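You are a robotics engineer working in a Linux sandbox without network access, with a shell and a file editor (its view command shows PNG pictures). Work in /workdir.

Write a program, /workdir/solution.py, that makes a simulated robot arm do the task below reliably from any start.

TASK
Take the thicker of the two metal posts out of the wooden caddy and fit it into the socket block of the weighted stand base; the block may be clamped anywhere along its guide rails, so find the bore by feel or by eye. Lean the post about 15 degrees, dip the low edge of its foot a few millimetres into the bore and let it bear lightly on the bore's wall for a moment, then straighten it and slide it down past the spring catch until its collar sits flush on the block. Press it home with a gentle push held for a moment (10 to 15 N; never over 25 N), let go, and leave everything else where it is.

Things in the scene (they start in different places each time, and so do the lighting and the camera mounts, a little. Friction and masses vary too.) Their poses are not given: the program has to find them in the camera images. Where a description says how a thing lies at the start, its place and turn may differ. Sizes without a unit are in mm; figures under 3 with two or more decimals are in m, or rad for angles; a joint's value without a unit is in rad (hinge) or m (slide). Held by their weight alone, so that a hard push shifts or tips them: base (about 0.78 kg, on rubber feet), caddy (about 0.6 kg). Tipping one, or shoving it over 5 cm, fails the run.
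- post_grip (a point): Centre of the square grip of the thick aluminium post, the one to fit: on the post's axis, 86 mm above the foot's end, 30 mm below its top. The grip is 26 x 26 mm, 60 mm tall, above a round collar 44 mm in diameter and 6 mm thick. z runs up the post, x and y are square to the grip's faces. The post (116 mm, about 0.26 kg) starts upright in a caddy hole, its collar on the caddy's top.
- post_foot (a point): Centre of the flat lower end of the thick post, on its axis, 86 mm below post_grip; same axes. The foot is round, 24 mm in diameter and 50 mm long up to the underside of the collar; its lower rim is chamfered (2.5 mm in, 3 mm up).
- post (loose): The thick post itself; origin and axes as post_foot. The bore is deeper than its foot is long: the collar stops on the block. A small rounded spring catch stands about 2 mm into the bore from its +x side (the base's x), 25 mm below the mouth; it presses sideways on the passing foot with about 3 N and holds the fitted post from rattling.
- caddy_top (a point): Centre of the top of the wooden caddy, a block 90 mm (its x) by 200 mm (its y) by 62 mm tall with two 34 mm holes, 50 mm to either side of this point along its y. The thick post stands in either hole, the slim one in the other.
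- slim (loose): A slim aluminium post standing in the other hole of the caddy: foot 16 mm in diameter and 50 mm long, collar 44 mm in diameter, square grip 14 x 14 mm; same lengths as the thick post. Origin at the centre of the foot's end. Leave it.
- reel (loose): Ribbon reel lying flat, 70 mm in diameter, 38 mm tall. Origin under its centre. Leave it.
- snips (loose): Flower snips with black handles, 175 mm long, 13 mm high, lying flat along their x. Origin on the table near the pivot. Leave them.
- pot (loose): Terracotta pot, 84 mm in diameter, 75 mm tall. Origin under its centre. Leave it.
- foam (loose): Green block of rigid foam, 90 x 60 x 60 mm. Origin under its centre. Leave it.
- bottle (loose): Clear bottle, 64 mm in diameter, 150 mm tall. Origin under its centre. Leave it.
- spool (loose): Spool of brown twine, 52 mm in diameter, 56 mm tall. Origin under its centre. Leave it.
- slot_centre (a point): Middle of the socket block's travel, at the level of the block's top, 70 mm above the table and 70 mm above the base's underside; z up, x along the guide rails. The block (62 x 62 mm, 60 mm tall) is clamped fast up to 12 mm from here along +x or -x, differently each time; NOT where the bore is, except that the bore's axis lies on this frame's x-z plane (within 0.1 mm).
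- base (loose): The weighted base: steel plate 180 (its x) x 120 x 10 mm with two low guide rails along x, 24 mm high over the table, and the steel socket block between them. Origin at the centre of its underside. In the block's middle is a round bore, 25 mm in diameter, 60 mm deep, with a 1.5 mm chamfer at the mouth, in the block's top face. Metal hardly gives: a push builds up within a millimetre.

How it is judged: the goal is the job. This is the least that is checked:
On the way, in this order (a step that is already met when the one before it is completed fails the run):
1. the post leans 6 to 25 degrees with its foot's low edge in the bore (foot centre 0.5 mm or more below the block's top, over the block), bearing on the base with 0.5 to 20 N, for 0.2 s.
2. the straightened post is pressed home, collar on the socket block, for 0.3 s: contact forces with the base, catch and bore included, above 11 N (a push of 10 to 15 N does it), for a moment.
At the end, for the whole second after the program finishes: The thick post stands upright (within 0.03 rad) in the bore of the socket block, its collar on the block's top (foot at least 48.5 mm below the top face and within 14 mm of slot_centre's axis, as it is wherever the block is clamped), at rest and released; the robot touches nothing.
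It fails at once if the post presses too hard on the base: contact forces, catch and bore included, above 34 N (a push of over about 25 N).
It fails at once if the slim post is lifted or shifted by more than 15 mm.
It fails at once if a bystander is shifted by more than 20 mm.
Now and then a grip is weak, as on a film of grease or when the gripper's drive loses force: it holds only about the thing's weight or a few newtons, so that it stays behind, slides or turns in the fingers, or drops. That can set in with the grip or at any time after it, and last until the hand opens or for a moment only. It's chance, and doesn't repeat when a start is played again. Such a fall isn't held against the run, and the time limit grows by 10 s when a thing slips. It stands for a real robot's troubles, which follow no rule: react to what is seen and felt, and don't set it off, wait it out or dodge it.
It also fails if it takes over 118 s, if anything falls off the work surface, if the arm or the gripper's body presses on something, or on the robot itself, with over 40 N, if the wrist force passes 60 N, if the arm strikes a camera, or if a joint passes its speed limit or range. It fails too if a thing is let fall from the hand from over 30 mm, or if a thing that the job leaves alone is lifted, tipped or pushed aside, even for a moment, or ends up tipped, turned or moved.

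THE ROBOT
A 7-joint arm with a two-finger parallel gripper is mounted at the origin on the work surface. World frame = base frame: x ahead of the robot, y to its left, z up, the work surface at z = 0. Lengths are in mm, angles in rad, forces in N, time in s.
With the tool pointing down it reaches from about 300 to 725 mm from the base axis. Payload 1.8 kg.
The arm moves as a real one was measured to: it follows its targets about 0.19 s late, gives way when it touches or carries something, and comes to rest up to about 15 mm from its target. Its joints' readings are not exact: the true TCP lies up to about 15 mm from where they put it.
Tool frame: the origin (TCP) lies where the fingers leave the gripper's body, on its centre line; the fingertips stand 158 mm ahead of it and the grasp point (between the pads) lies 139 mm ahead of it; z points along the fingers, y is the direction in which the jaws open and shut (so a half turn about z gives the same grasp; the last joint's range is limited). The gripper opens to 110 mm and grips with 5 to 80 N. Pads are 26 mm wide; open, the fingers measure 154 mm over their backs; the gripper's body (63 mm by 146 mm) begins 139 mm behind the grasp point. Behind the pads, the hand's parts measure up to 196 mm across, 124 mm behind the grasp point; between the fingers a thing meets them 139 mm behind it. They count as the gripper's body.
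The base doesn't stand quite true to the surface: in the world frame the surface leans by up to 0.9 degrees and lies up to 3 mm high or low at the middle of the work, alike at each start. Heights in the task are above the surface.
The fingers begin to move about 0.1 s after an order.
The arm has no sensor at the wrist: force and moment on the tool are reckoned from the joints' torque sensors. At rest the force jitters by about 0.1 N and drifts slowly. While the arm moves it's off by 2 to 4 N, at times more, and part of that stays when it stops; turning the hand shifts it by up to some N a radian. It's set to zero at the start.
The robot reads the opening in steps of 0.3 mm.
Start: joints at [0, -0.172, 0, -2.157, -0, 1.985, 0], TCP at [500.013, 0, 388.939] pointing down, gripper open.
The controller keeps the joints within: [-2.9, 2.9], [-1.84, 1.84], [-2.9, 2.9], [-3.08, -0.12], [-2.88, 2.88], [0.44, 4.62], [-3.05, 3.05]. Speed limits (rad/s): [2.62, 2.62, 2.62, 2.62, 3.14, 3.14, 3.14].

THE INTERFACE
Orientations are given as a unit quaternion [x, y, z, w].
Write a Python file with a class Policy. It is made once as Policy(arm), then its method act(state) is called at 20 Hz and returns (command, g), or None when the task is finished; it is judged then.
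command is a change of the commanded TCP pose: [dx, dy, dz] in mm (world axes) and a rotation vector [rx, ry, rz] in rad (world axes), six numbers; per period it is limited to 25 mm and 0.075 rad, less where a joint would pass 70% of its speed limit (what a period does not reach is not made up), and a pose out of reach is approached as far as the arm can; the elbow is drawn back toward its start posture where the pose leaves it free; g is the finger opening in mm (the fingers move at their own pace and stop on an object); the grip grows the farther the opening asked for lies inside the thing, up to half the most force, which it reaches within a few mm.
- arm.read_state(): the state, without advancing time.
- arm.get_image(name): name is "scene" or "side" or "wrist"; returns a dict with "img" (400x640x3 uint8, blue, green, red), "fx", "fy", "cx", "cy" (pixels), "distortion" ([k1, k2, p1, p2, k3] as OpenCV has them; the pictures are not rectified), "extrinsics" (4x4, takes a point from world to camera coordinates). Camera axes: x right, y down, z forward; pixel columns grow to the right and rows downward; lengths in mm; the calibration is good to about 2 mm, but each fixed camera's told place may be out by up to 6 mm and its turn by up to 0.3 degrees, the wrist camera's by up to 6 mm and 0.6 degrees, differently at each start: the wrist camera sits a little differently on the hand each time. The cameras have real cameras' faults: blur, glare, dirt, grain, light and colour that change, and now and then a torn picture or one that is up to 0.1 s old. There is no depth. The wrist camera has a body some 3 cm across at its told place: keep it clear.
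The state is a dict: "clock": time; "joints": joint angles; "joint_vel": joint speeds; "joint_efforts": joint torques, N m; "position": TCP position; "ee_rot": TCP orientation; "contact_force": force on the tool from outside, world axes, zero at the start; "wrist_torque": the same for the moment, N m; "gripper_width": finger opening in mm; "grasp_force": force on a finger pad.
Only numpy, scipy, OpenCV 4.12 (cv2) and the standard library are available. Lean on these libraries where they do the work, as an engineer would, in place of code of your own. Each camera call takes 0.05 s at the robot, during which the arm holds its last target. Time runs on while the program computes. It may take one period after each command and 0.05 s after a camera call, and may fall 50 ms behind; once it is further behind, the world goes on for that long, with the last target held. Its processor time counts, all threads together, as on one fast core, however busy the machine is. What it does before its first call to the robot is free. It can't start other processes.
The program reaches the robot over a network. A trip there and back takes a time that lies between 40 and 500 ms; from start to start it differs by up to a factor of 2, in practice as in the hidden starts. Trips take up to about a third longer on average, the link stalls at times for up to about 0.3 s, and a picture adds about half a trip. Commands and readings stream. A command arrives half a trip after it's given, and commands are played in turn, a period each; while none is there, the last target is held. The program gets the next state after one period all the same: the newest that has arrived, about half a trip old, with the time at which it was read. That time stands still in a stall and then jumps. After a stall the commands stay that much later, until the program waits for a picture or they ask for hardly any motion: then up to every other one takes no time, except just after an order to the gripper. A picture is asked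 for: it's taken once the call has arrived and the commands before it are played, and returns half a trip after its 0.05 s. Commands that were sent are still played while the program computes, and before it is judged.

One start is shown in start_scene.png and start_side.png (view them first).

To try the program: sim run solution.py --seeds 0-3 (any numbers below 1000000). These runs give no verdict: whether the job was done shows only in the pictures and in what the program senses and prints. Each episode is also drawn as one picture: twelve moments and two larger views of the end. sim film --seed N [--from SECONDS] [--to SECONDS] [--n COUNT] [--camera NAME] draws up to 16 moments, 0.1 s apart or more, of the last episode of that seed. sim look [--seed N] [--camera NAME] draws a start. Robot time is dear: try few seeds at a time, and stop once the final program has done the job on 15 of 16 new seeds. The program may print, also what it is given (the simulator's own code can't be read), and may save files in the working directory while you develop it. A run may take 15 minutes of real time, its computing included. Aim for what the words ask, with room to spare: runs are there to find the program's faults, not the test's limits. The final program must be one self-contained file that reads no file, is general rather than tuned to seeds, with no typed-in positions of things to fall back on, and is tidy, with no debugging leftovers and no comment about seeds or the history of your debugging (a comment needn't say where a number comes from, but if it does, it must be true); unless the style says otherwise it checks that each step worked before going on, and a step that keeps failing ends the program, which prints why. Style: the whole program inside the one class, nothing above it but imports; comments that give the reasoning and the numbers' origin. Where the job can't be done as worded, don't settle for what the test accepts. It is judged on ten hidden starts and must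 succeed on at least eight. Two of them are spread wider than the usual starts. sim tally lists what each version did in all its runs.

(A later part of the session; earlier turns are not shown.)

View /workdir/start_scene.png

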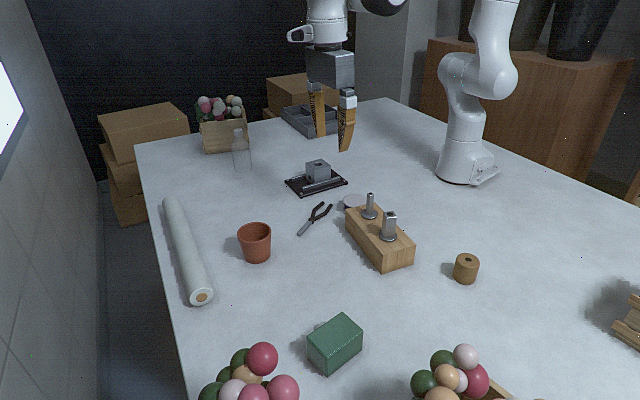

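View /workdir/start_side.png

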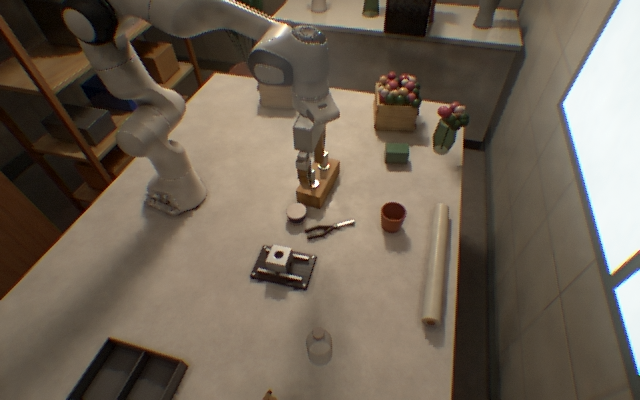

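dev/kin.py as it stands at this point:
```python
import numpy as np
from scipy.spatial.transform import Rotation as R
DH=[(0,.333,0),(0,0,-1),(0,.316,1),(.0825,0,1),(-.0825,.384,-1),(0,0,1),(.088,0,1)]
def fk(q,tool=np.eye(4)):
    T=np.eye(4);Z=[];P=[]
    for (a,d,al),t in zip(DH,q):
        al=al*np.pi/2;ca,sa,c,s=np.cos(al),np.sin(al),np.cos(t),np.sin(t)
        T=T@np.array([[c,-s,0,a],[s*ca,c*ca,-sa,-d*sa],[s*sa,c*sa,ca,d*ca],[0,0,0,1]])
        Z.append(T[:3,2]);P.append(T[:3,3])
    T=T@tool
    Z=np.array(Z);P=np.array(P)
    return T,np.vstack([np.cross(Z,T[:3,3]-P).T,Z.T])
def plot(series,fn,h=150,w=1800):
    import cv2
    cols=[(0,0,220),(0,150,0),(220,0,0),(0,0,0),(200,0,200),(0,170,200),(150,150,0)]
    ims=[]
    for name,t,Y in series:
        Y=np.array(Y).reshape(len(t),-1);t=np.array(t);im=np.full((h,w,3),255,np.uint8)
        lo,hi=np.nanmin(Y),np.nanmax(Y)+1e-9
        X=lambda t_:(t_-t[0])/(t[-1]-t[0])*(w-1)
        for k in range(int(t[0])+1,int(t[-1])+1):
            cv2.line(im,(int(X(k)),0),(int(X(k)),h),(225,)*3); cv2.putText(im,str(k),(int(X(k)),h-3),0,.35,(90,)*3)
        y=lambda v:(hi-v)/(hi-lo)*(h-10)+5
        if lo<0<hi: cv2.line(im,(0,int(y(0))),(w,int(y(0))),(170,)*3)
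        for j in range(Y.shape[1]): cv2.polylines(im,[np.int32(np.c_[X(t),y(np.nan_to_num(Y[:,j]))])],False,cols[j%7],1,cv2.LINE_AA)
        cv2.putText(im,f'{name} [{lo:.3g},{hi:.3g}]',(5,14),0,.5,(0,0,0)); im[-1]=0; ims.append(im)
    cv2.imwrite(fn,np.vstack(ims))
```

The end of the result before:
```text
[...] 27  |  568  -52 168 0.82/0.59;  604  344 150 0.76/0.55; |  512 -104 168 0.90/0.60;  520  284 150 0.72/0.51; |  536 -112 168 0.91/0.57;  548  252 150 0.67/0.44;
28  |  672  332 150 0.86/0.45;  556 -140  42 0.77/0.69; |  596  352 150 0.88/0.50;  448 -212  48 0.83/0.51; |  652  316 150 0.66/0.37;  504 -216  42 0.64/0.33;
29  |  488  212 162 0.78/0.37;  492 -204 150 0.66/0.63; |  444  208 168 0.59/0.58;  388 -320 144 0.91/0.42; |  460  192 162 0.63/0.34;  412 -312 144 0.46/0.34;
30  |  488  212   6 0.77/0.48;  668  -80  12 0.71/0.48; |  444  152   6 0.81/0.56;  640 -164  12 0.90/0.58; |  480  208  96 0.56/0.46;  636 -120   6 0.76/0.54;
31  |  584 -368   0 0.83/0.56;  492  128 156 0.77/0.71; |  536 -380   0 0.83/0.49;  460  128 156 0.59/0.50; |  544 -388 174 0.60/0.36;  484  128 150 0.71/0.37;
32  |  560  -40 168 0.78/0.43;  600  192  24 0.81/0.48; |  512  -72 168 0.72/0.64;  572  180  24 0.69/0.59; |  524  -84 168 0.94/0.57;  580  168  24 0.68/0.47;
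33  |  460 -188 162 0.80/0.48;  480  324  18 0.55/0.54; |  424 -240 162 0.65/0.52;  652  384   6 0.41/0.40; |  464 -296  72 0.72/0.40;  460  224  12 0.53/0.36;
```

```bash
cd /workdir; cat > dev/armsim.py <<'E'
import sys,pickle,glob;sys.path.insert(0,'dev')
from kin import *
tool=np.eye(4);tool[2,3]=.1905
Kq=np.array([40,30,50,25,35,25,10.]);Dq=np.array([4,6,5,5,3,2,1.]);Kx=np.array([400]*3+[15]*3);Dx=np.array([37]*3+[2]*3)
FR=np.array([.7,1.2,.6,1.1,.9,.7,.4])
def mass(q):
    T=np.eye(4);Z=[];P=[];M=np.eye(7)*.1
    ms=[4.97,.65,3.2,3.6,1.2,1.67,2.2];cs=[(0,0,-.05),(0,-.03,0),(.03,.04,-.07),(-.05,.1,.03),(0,.04,-.04),(.06,0,0),(0,0,.13)]
    for i,((a,d,al),t) in enumerate(zip(DH,q)):
        al=al*np.pi/2;ca,sa,c,s=np.cos(al),np.sin(al),np.cos(t),np.sin(t)
        T=T@np.array([[c,-s,0,a],[s*ca,c*ca,-sa,-d*sa],[s*sa,c*sa,ca,d*ca],[0,0,0,1]]);Z.append(T[:3,2]);P.append(T[:3,3])
        J=np.cross(Z,T[:3,:3]@cs[i]+T[:3,3]-np.array(P));M[:i+1,:i+1]+=ms[i]*J@J.T+.005*ms[i]*np.array(Z)@np.array(Z).T
    return M
class Sim:
    def __init__(s,q,load=0,fr=1): s.q=np.array(q);s.qc=s.q.copy();s.v=np.zeros(7);s.load=load;s.f=np.zeros(7);s.fr=FR*fr
    def step(s,p,Rm):
        q0=s.qc.copy()
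        for k in range(2):
            T,J=fk(s.qc,tool);s.qc=s.qc+np.linalg.pinv(J)@np.r_[p/1000-T[:3,3],R.from_matrix(Rm@T[:3,:3].T).as_rotvec()]
        T,J=fk(s.q,tool);K=np.diag(Kq)+J.T*Kx@J;D=np.diag(Dq)+J.T*Dx@J;h=.005;M=mass(s.q);A=M+h*D;Ai=np.linalg.inv(A)
        for i in range(10):
            v=Ai@(M@s.v+h*(K@(q0+(s.qc-q0)*(i+1)/10-s.q)+J[2]*-s.load+np.array([0,.5,0,-.2,-.1,0,0])+s.f))
            for it in range(3):
                for j in range(7):
                    f=min(max(s.f[j]-v[j]/(h*Ai[j,j]),-s.fr[j]),s.fr[j]);v+=Ai[:,j]*h*(f-s.f[j]);s.f[j]=f
            s.v=v;s.q=s.q+h*v
        T,J=fk(s.q,tool);return T[:3,3]*1000,T[:3,:3],s.q.copy()
if __name__=='__main__':
    log=pickle.load(open(sorted(glob.glob('data/dith*'))[-1],'rb'))[0][145:]
    s=Sim(log[0][0]['joints']);O=[s.step(l[3],R.from_quat(l[4]).as_matrix()) for l in log]
    P=np.array([o[0] for o in O])[:-9];M=np.array([l[0]['position'] for l in log])[9:];t=np.arange(len(P))*.05
    RM=np.array([(R.from_quat(l[0]['ee_rot'])*R.from_quat([1,0,0,0])).as_rotvec() for l in log])[9:];RP=np.array([(R.from_matrix(o[1])*R.from_quat([1,0,0,0])).as_rotvec() for o in O])[:-9]
    n=340
    plot([(f'p{j}',t[sl],np.c_[P[sl,j],M[sl,j]]) for sl in(slice(0,n),slice(n,None)) for j in range(3)]+[(f'r{j}',t[sl],np.c_[RP[sl,j],RM[sl,j]]) for sl in(slice(0,n),slice(n,None)) for j in range(3)],'a.png',h=120)
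E
python3 dev/armsim.py
```

View /workdir/a.png

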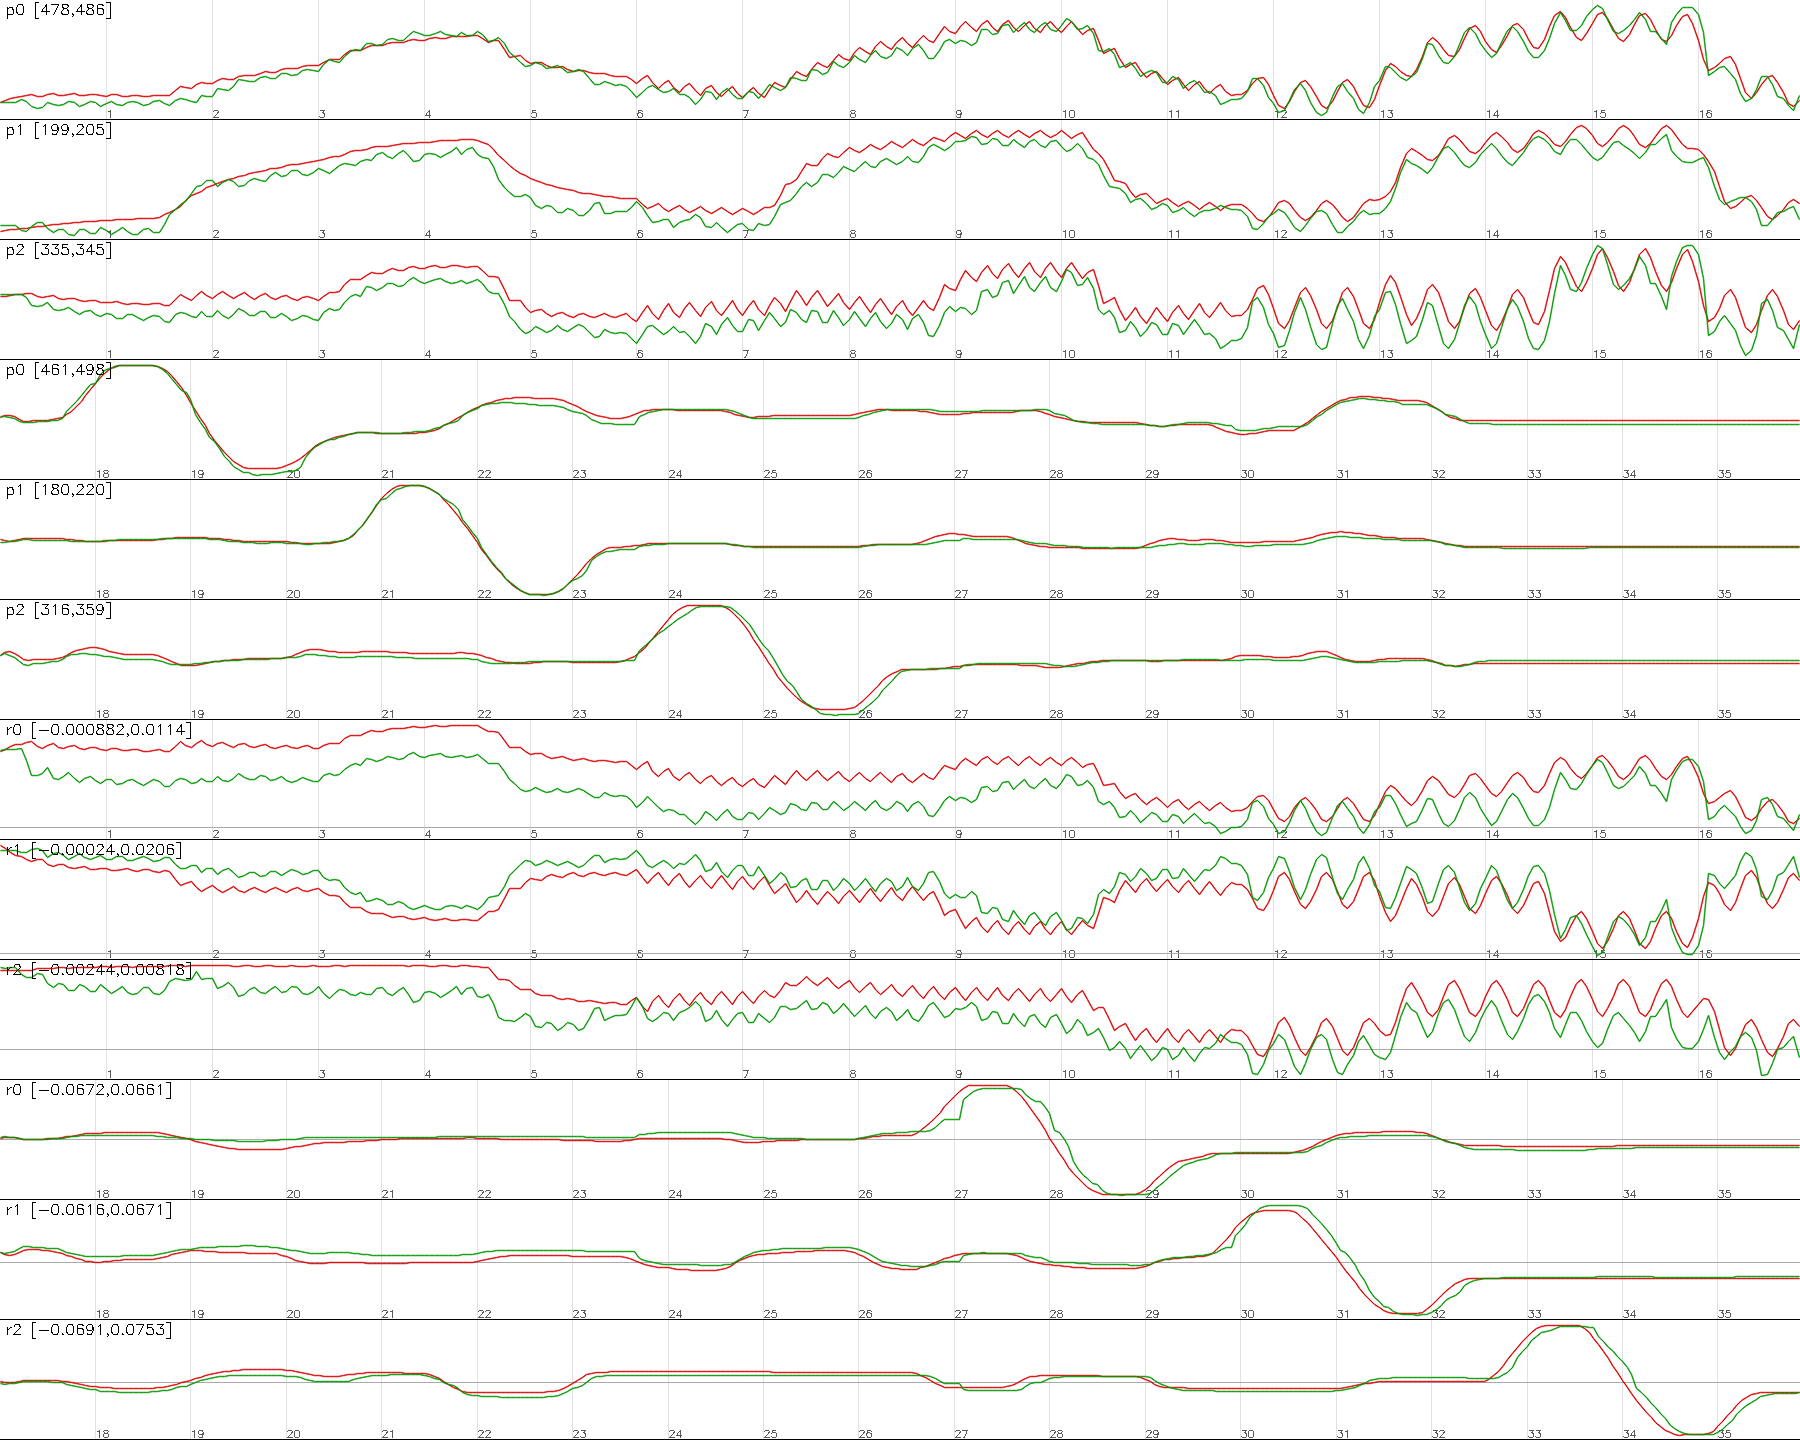

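```bash
cd /workdir; cat > dev/tune.py <<'E'
from armsim import *
import itertools,multiprocessing as mp
def trial(amp,sg,kp,ki,seed,lag=13,per=4):
    rg=np.random.default_rng(seed);D=rg.integers(7,13)
    s=Sim([0,-.172,0,-2.157,0,1.985,0],load=rg.uniform(-.6,.6),fr=rg.uniform(.85,1.15))
    p=np.array([rg.uniform(420,650),rg.uniform(-300,300),330]);r=R.from_rotvec([0,0,np.arctan2(p[1],p[0])+rg.uniform(-.4,.4)])*R.from_quat([1,0,0,0])
    for k in range(30):
        T,J=fk(s.qc,tool);Ji=np.linalg.pinv(J);s.qc=s.qc+.5*Ji@np.r_[p/1000-T[:3,3],R.from_matrix(r.as_matrix()@T[:3,:3].T).as_rotvec()];s.qc[2]*=.5 if k<20 else 1
    s.q=s.qc+rg.uniform(-1,1,7)*.01
    foot=p+r.apply([0,0,225]);H=[];G=[];b=np.zeros(6);E=[]
    for k in range(190):
        sm=lambda u:(lambda v:v*v*(3-2*v))(np.clip(u,0,1))
        rr=r*R.from_rotvec([.26*(sm(k/30)-sm((k-130)/40)),0,0]);f=foot+r.apply([25,0,10])*sm(k/30)-[0,0,np.clip((k-90)*.4,0,12)];g=f-rr.apply([0,0,225]);G.append((g,rr))
        m=H[max(k-D,0)] if H else (g,rr.as_matrix(),s.q);gd,rd=G[max(k-lag,0)]
        e=np.r_[gd-m[0],R.from_matrix(rd.as_matrix()@m[1].T).as_rotvec()]
        J=fk(m[2],tool)[1];K=np.diag(Kq)+J.T*Kx@J;ej=np.linalg.pinv(J)@(e*[.001,.001,.001,1,1,1])
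        e=e*min(1,4/np.linalg.norm(e[:3]*1+1e-9))
        b+=ki*.05*e
        d=J@np.linalg.solve(K,FR*sg*amp*(1 if k%per<per/2 else -1));d[:3]*=1000
        u=b+kp*e+d
        H.append(s.step(g+u[:3],(R.from_rotvec(u[3:])*rr).as_matrix()))
        gd,rd=G[max(k-3,0)];E.append(np.r_[H[-1][0]+H[-1][1][:,2]*225-gd-rd.apply([0,0,225]),R.from_matrix(H[-1][1]@rd.as_matrix().T).as_rotvec(),np.abs(d[:3]).max(),np.linalg.norm(d[3:])])
    return np.array(E)
def ev(a):
    E=np.array([trial(*a[:4],s,*a[4:]) for s in range(6)]);n=np.linalg.norm(E[...,:3],axis=2)
    f=lambda x:'%.2f'%np.sqrt((x**2).mean())
    return f"{a} t1 {f(n[:,45:50])} t2 {f(n[:,65:70])} t3 {f(n[:,85:90])} desc {f(n[:,90:130])} straighten {f(n[:,130:])} rot {f(1e3*E[:,85:130,3:5])} ripple {f(E[:,80:88,:3].std(1))} d {E[...,6].max():.1f} {E[...,7].max():.3f}"
if __name__=='__main__':
    S=[(1,1,1,-1,-1,1,1),(1,1,1,1,1,1,1),(1,1,1,1,-1,-1,1),(1,1,1,-1,1,-1,1)]
    A=[(0,S[0],0,0),(0,S[0],.5,1)]+[(a,s,0.3,.7) for a in(1,1.5) for s in S]+[(a,S[0],kp,ki) for a in (1.2,1.7) for kp in(0,.4,.8) for ki in(.5,1.1)]
    for r in mp.Pool(4).map(ev,A):print(r)
E
cd dev; OMP_NUM_THREADS=1 python3 tune.py
```

```text
(0, (1, 1, 1, -1, -1, 1, 1), 0, 0) t1 5.56 t2 5.56 t3 5.56 desc 6.15 straighten 6.25 rot 16.29 ripple 0.00 d 0.0 0.000
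(0, (1, 1, 1, -1, -1, 1, 1), 0.5, 1) t1 1.36 t2 1.05 t3 0.99 desc 2.88 straighten 4.63 rot 6.26 ripple 0.04 d 0.0 0.000
(1, (1, 1, 1, -1, -1, 1, 1), 0.3, 0.7) t1 1.51 t2 1.14 t3 1.77 desc 1.95 straighten 3.12 rot 2.83 ripple 0.10 d 6.2 0.026
(1, (1, 1, 1, 1, 1, 1, 1), 0.3, 0.7) t1 2.46 t2 1.49 t3 1.08 desc 1.71 straighten 2.41 rot 4.40 ripple 0.09 d 8.7 0.022
(1, (1, 1, 1, 1, -1, -1, 1), 0.3, 0.7) t1 1.90 t2 1.82 t3 1.35 desc 1.18 straighten 2.50 rot 2.87 ripple 0.10 d 5.8 0.033
(1, (1, 1, 1, -1, 1, -1, 1), 0.3, 0.7) t1 1.82 t2 1.07 t3 1.01 desc 2.11 straighten 3.73 rot 5.10 ripple 0.14 d 4.3 0.026
(1.5, (1, 1, 1, -1, -1, 1, 1), 0.3, 0.7) t1 1.62 t2 2.21 t3 2.09 desc 1.25 straighten 2.53 rot 1.87 ripple 0.38 d 9.3 0.040
(1.5, (1, 1, 1, 1, 1, 1, 1), 0.3, 0.7) t1 2.25 t2 1.62 t3 0.99 desc 1.01 straighten 2.42 rot 1.23 ripple 0.48 d 13.0 0.033
(1.5, (1, 1, 1, 1, -1, -1, 1), 0.3, 0.7) t1 2.31 t2 1.77 t3 0.79 desc 0.72 straighten 2.36 rot 1.68 ripple 0.32 d 8.7 0.049
(1.5, (1, 1, 1, -1, 1, -1, 1), 0.3, 0.7) t1 2.17 t2 1.13 t3 1.93 desc 1.72 straighten 3.02 rot 3.08 ripple 0.42 d 6.4 0.039
(1.2, (1, 1, 1, -1, -1, 1, 1), 0, 0.5) t1 2.07 t2 1.11 t3 1.77 desc 2.21 straighten 3.44 rot 2.77 ripple 0.19 d 7.4 0.032
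(1.2, (1, 1, 1, -1, -1, 1, 1), 0, 1.1) t1 2.13 t2 2.78 t3 3.07 desc 1.89 straighten 2.86 rot 4.02 ripple 0.22 d 7.4 0.032
(1.2, (1, 1, 1, -1, -1, 1, 1), 0.4, 0.5) t1 1.30 t2 1.31 t3 1.60 desc 1.50 straighten 2.83 rot 1.68 ripple 0.15 d 7.4 0.032
(1.2, (1, 1, 1, -1, -1, 1, 1), 0.4, 1.1) t1 2.37 t2 2.37 t3 2.02 desc 1.31 straighten 2.76 rot 2.03 ripple 0.18 d 7.4 0.032
(1.2, (1, 1, 1, -1, -1, 1, 1), 0.8, 0.5) t1 1.62 t2 1.48 t3 1.29 desc 1.21 straighten 2.41 rot 1.12 ripple 0.20 d 7.4 0.032
(1.2, (1, 1, 1, -1, -1, 1, 1), 0.8, 1.1) t1 2.71 t2 2.21 t3 1.12 desc 1.37 straighten 2.57 rot 1.33 ripple 0.26 d 7.4 0.032
(1.7, (1, 1, 1, -1, -1, 1, 1), 0, 0.5) t1 1.52 t2 2.12 t3 2.52 desc 1.57 straighten 2.68 rot 2.78 ripple 0.55 d 10.5 0.045
(1.7, (1, 1, 1, -1, -1, 1, 1), 0, 1.1) t1 2.56 t2 3.54 t3 2.95 desc 1.88 straighten 2.83 rot 3.27 ripple 0.58 d 10.5 0.045
(1.7, (1, 1, 1, -1, -1, 1, 1), 0.4, 0.5) t1 1.46 t2 2.15 t3 1.71 desc 1.20 straighten 2.49 rot 2.17 ripple 0.55 d 10.5 0.045
(1.7, (1, 1, 1, -1, -1, 1, 1), 0.4, 1.1) t1 2.89 t2 2.90 t3 1.37 desc 1.55 straighten 2.64 rot 2.26 ripple 0.58 d 10.5 0.045
(1.7, (1, 1, 1, -1, -1, 1, 1), 0.8, 0.5) t1 2.11 t2 1.90 t3 1.32 desc 1.20 straighten 2.34 rot 2.15 ripple 0.57 d 10.5 0.045
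(1.7, (1, 1, 1, -1, -1, 1, 1), 0.8, 1.1) t1 3.20 t2 2.14 t3 1.37 desc 1.43 straighten 2.42 rot 2.20 ripple 0.61 d 10.5 0.045
```

```bash
cd /workdir/dev; python3 - <<'E'
s=open('tune.py').read()
s=s.replace("lag=13,per=4","beta=0,v0=.05,lag=13,per=4")
s=s.replace("b+=ki*.05*e","""vg=np.r_[(g-G[max(k-1,0)][0])/1000,(rr*G[max(k-1,0)][1].inv()).as_rotvec()]*20;qd=np.linalg.pinv(J)@vg
        mv=np.linalg.norm(G[max(k-lag+4,0)][0]-G[max(k-lag-4,0)][0])/.4;w=1/(1+(mv/15)**2);e=e*w
        b+=ki*.05*e""")
s=s.replace("FR*sg*amp*(1 if k%per<per/2 else -1))","FR*sg*amp*(1 if k%per<per/2 else -1)+beta*FR*np.tanh(qd/v0))")
s=s.replace("G[max(k-3,0)];E","G[max(k-2,0)];E")
s=s[:s.index("    A=[")]+"""    A=[(a,S[2],kp,ki,be,v0) for a in (1.1,1.45) for kp,ki in((.3,.3),(.6,.5),(.4,.6)) for be,v0 in((0,.05),(.5,.02),(.8,.05),(.9,.02))]
    for r in mp.Pool(4).map(ev,A):print(r)
"""
open('tune.py','w').write(s)
E
OMP_NUM_THREADS=1 python3 tune.py
```

```text
(1.1, (1, 1, 1, 1, -1, -1, 1), 0.3, 0.3, 0, 0.05) t1 1.08 t2 1.20 t3 1.18 desc 1.04 straighten 3.30 rot 2.14 ripple 0.11 d 6.4 0.036
(1.1, (1, 1, 1, 1, -1, -1, 1), 0.3, 0.3, 0.5, 0.02) t1 1.26 t2 1.15 t3 1.04 desc 0.90 straighten 2.31 rot 1.31 ripple 0.11 d 9.2 0.044
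(1.1, (1, 1, 1, 1, -1, -1, 1), 0.3, 0.3, 0.8, 0.05) t1 1.39 t2 1.12 t3 1.00 desc 0.78 straighten 2.26 rot 1.23 ripple 0.11 d 10.2 0.050
(1.1, (1, 1, 1, 1, -1, -1, 1), 0.3, 0.3, 0.9, 0.02) t1 1.76 t2 1.16 t3 0.92 desc 1.54 straighten 1.86 rot 2.39 ripple 0.11 d 12.0 0.052
(1.1, (1, 1, 1, 1, -1, -1, 1), 0.6, 0.5, 0, 0.05) t1 0.96 t2 1.26 t3 1.02 desc 1.04 straighten 3.08 rot 1.84 ripple 0.12 d 6.4 0.036
(1.1, (1, 1, 1, 1, -1, -1, 1), 0.6, 0.5, 0.5, 0.02) t1 1.11 t2 0.99 t3 0.81 desc 0.76 straighten 2.14 rot 1.28 ripple 0.11 d 9.2 0.044
(1.1, (1, 1, 1, 1, -1, -1, 1), 0.6, 0.5, 0.8, 0.05) t1 1.19 t2 0.91 t3 0.76 desc 0.70 straighten 2.11 rot 1.16 ripple 0.11 d 10.2 0.050
(1.1, (1, 1, 1, 1, -1, -1, 1), 0.6, 0.5, 0.9, 0.02) t1 1.59 t2 0.83 t3 0.65 desc 1.24 straighten 1.76 rot 2.24 ripple 0.11 d 12.0 0.052
(1.1, (1, 1, 1, 1, -1, -1, 1), 0.4, 0.6, 0, 0.05) t1 1.22 t2 1.21 t3 1.07 desc 1.08 straighten 3.14 rot 2.08 ripple 0.11 d 6.4 0.036
(1.1, (1, 1, 1, 1, -1, -1, 1), 0.4, 0.6, 0.5, 0.02) t1 1.42 t2 0.98 t3 0.78 desc 0.76 straighten 2.10 rot 1.43 ripple 0.11 d 9.2 0.044
(1.1, (1, 1, 1, 1, -1, -1, 1), 0.4, 0.6, 0.8, 0.05) t1 1.54 t2 0.90 t3 0.69 desc 0.74 straighten 2.10 rot 1.27 ripple 0.11 d 10.2 0.050
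(1.1, (1, 1, 1, 1, -1, -1, 1), 0.4, 0.6, 0.9, 0.02) t1 1.92 t2 0.85 t3 0.52 desc 1.23 straighten 1.72 rot 2.44 ripple 0.11 d 12.0 0.052
(1.45, (1, 1, 1, 1, -1, -1, 1), 0.3, 0.3, 0, 0.05) t1 1.31 t2 1.48 t3 1.17 desc 0.73 straighten 2.82 rot 1.71 ripple 0.28 d 8.4 0.048
(1.45, (1, 1, 1, 1, -1, -1, 1), 0.3, 0.3, 0.5, 0.02) t1 1.45 t2 1.34 t3 1.06 desc 1.36 straighten 1.96 rot 2.02 ripple 0.28 d 11.1 0.055
(1.45, (1, 1, 1, 1, -1, -1, 1), 0.3, 0.3, 0.8, 0.05) t1 1.48 t2 1.30 t3 1.03 desc 1.07 straighten 1.92 rot 1.77 ripple 0.28 d 12.0 0.061
(1.45, (1, 1, 1, 1, -1, -1, 1), 0.3, 0.3, 0.9, 0.02) t1 1.68 t2 1.22 t3 0.97 desc 2.23 straighten 1.85 rot 3.39 ripple 0.28 d 13.7 0.063
(1.45, (1, 1, 1, 1, -1, -1, 1), 0.6, 0.5, 0, 0.05) t1 1.27 t2 1.51 t3 0.80 desc 0.70 straighten 2.65 rot 1.53 ripple 0.28 d 8.4 0.048
(1.45, (1, 1, 1, 1, -1, -1, 1), 0.6, 0.5, 0.5, 0.02) t1 1.30 t2 1.22 t3 0.76 desc 1.08 straighten 1.87 rot 2.00 ripple 0.28 d 11.1 0.055
(1.45, (1, 1, 1, 1, -1, -1, 1), 0.6, 0.5, 0.8, 0.05) t1 1.29 t2 1.16 t3 0.75 desc 0.86 straighten 1.81 rot 1.76 ripple 0.28 d 12.0 0.061
(1.45, (1, 1, 1, 1, -1, -1, 1), 0.6, 0.5, 0.9, 0.02) t1 1.47 t2 1.03 t3 0.75 desc 1.85 straighten 1.83 rot 3.21 ripple 0.28 d 13.7 0.063
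(1.45, (1, 1, 1, 1, -1, -1, 1), 0.4, 0.6, 0, 0.05) t1 1.42 t2 1.49 t3 0.87 desc 0.74 straighten 2.65 rot 1.51 ripple 0.28 d 8.4 0.048
(1.45, (1, 1, 1, 1, -1, -1, 1), 0.4, 0.6, 0.5, 0.02) t1 1.54 t2 1.18 t3 0.74 desc 1.03 straighten 1.82 rot 2.13 ripple 0.28 d 11.1 0.055
(1.45, (1, 1, 1, 1, -1, -1, 1), 0.4, 0.6, 0.8, 0.05) t1 1.57 t2 1.11 t3 0.71 desc 0.81 straighten 1.77 rot 1.85 ripple 0.28 d 12.0 0.061
(1.45, (1, 1, 1, 1, -1, -1, 1), 0.4, 0.6, 0.9, 0.02) t1 1.77 t2 0.95 t3 0.65 desc 1.84 straighten 1.82 rot 3.44 ripple 0.28 d 13.7 0.063
```

```bash
cd /workdir; cat > dev/v8.py <<'E'
import pickle,glob,cv2,numpy as np
def z(im,x,y,h=60,s=5):
    c=im[y-h:y+h,x-h:x+h].astype(float);c=(c/c.max())**.7*255
    return cv2.resize(c.astype(np.uint8),None,fx=s,fy=s,interpolation=cv2.INTER_CUBIC)
W=[[i[1]['img'] for i in pickle.load(open(f,'rb'))[1] if i[0]=='wrist'] for f in sorted(glob.glob('data/probe*'))]
L=lambda s:cv2.imread(f'looks/{s}_wrist.png')
cv2.imwrite('a.png',np.vstack([np.hstack([z(W[0][4],235,185),z(W[1][5],432,78),z(L(22),400,72)]),np.hstack([z(W[0][6],250,200),z(W[1][4],125,240),z(L(32),190,85)]),np.hstack([z(L(19),110,110),z(L(20),215,75),z(L(18),80,120)])]))
cv2.imwrite('b.png',np.vstack([cv2.resize(i[190:],None,fx=3,fy=3,interpolation=cv2.INTER_CUBIC) for i in (L(14),W[0][2],W[0][6])]))
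E
python3 dev/v8.py
```

View /workdir/a.png

View /workdir/b.png

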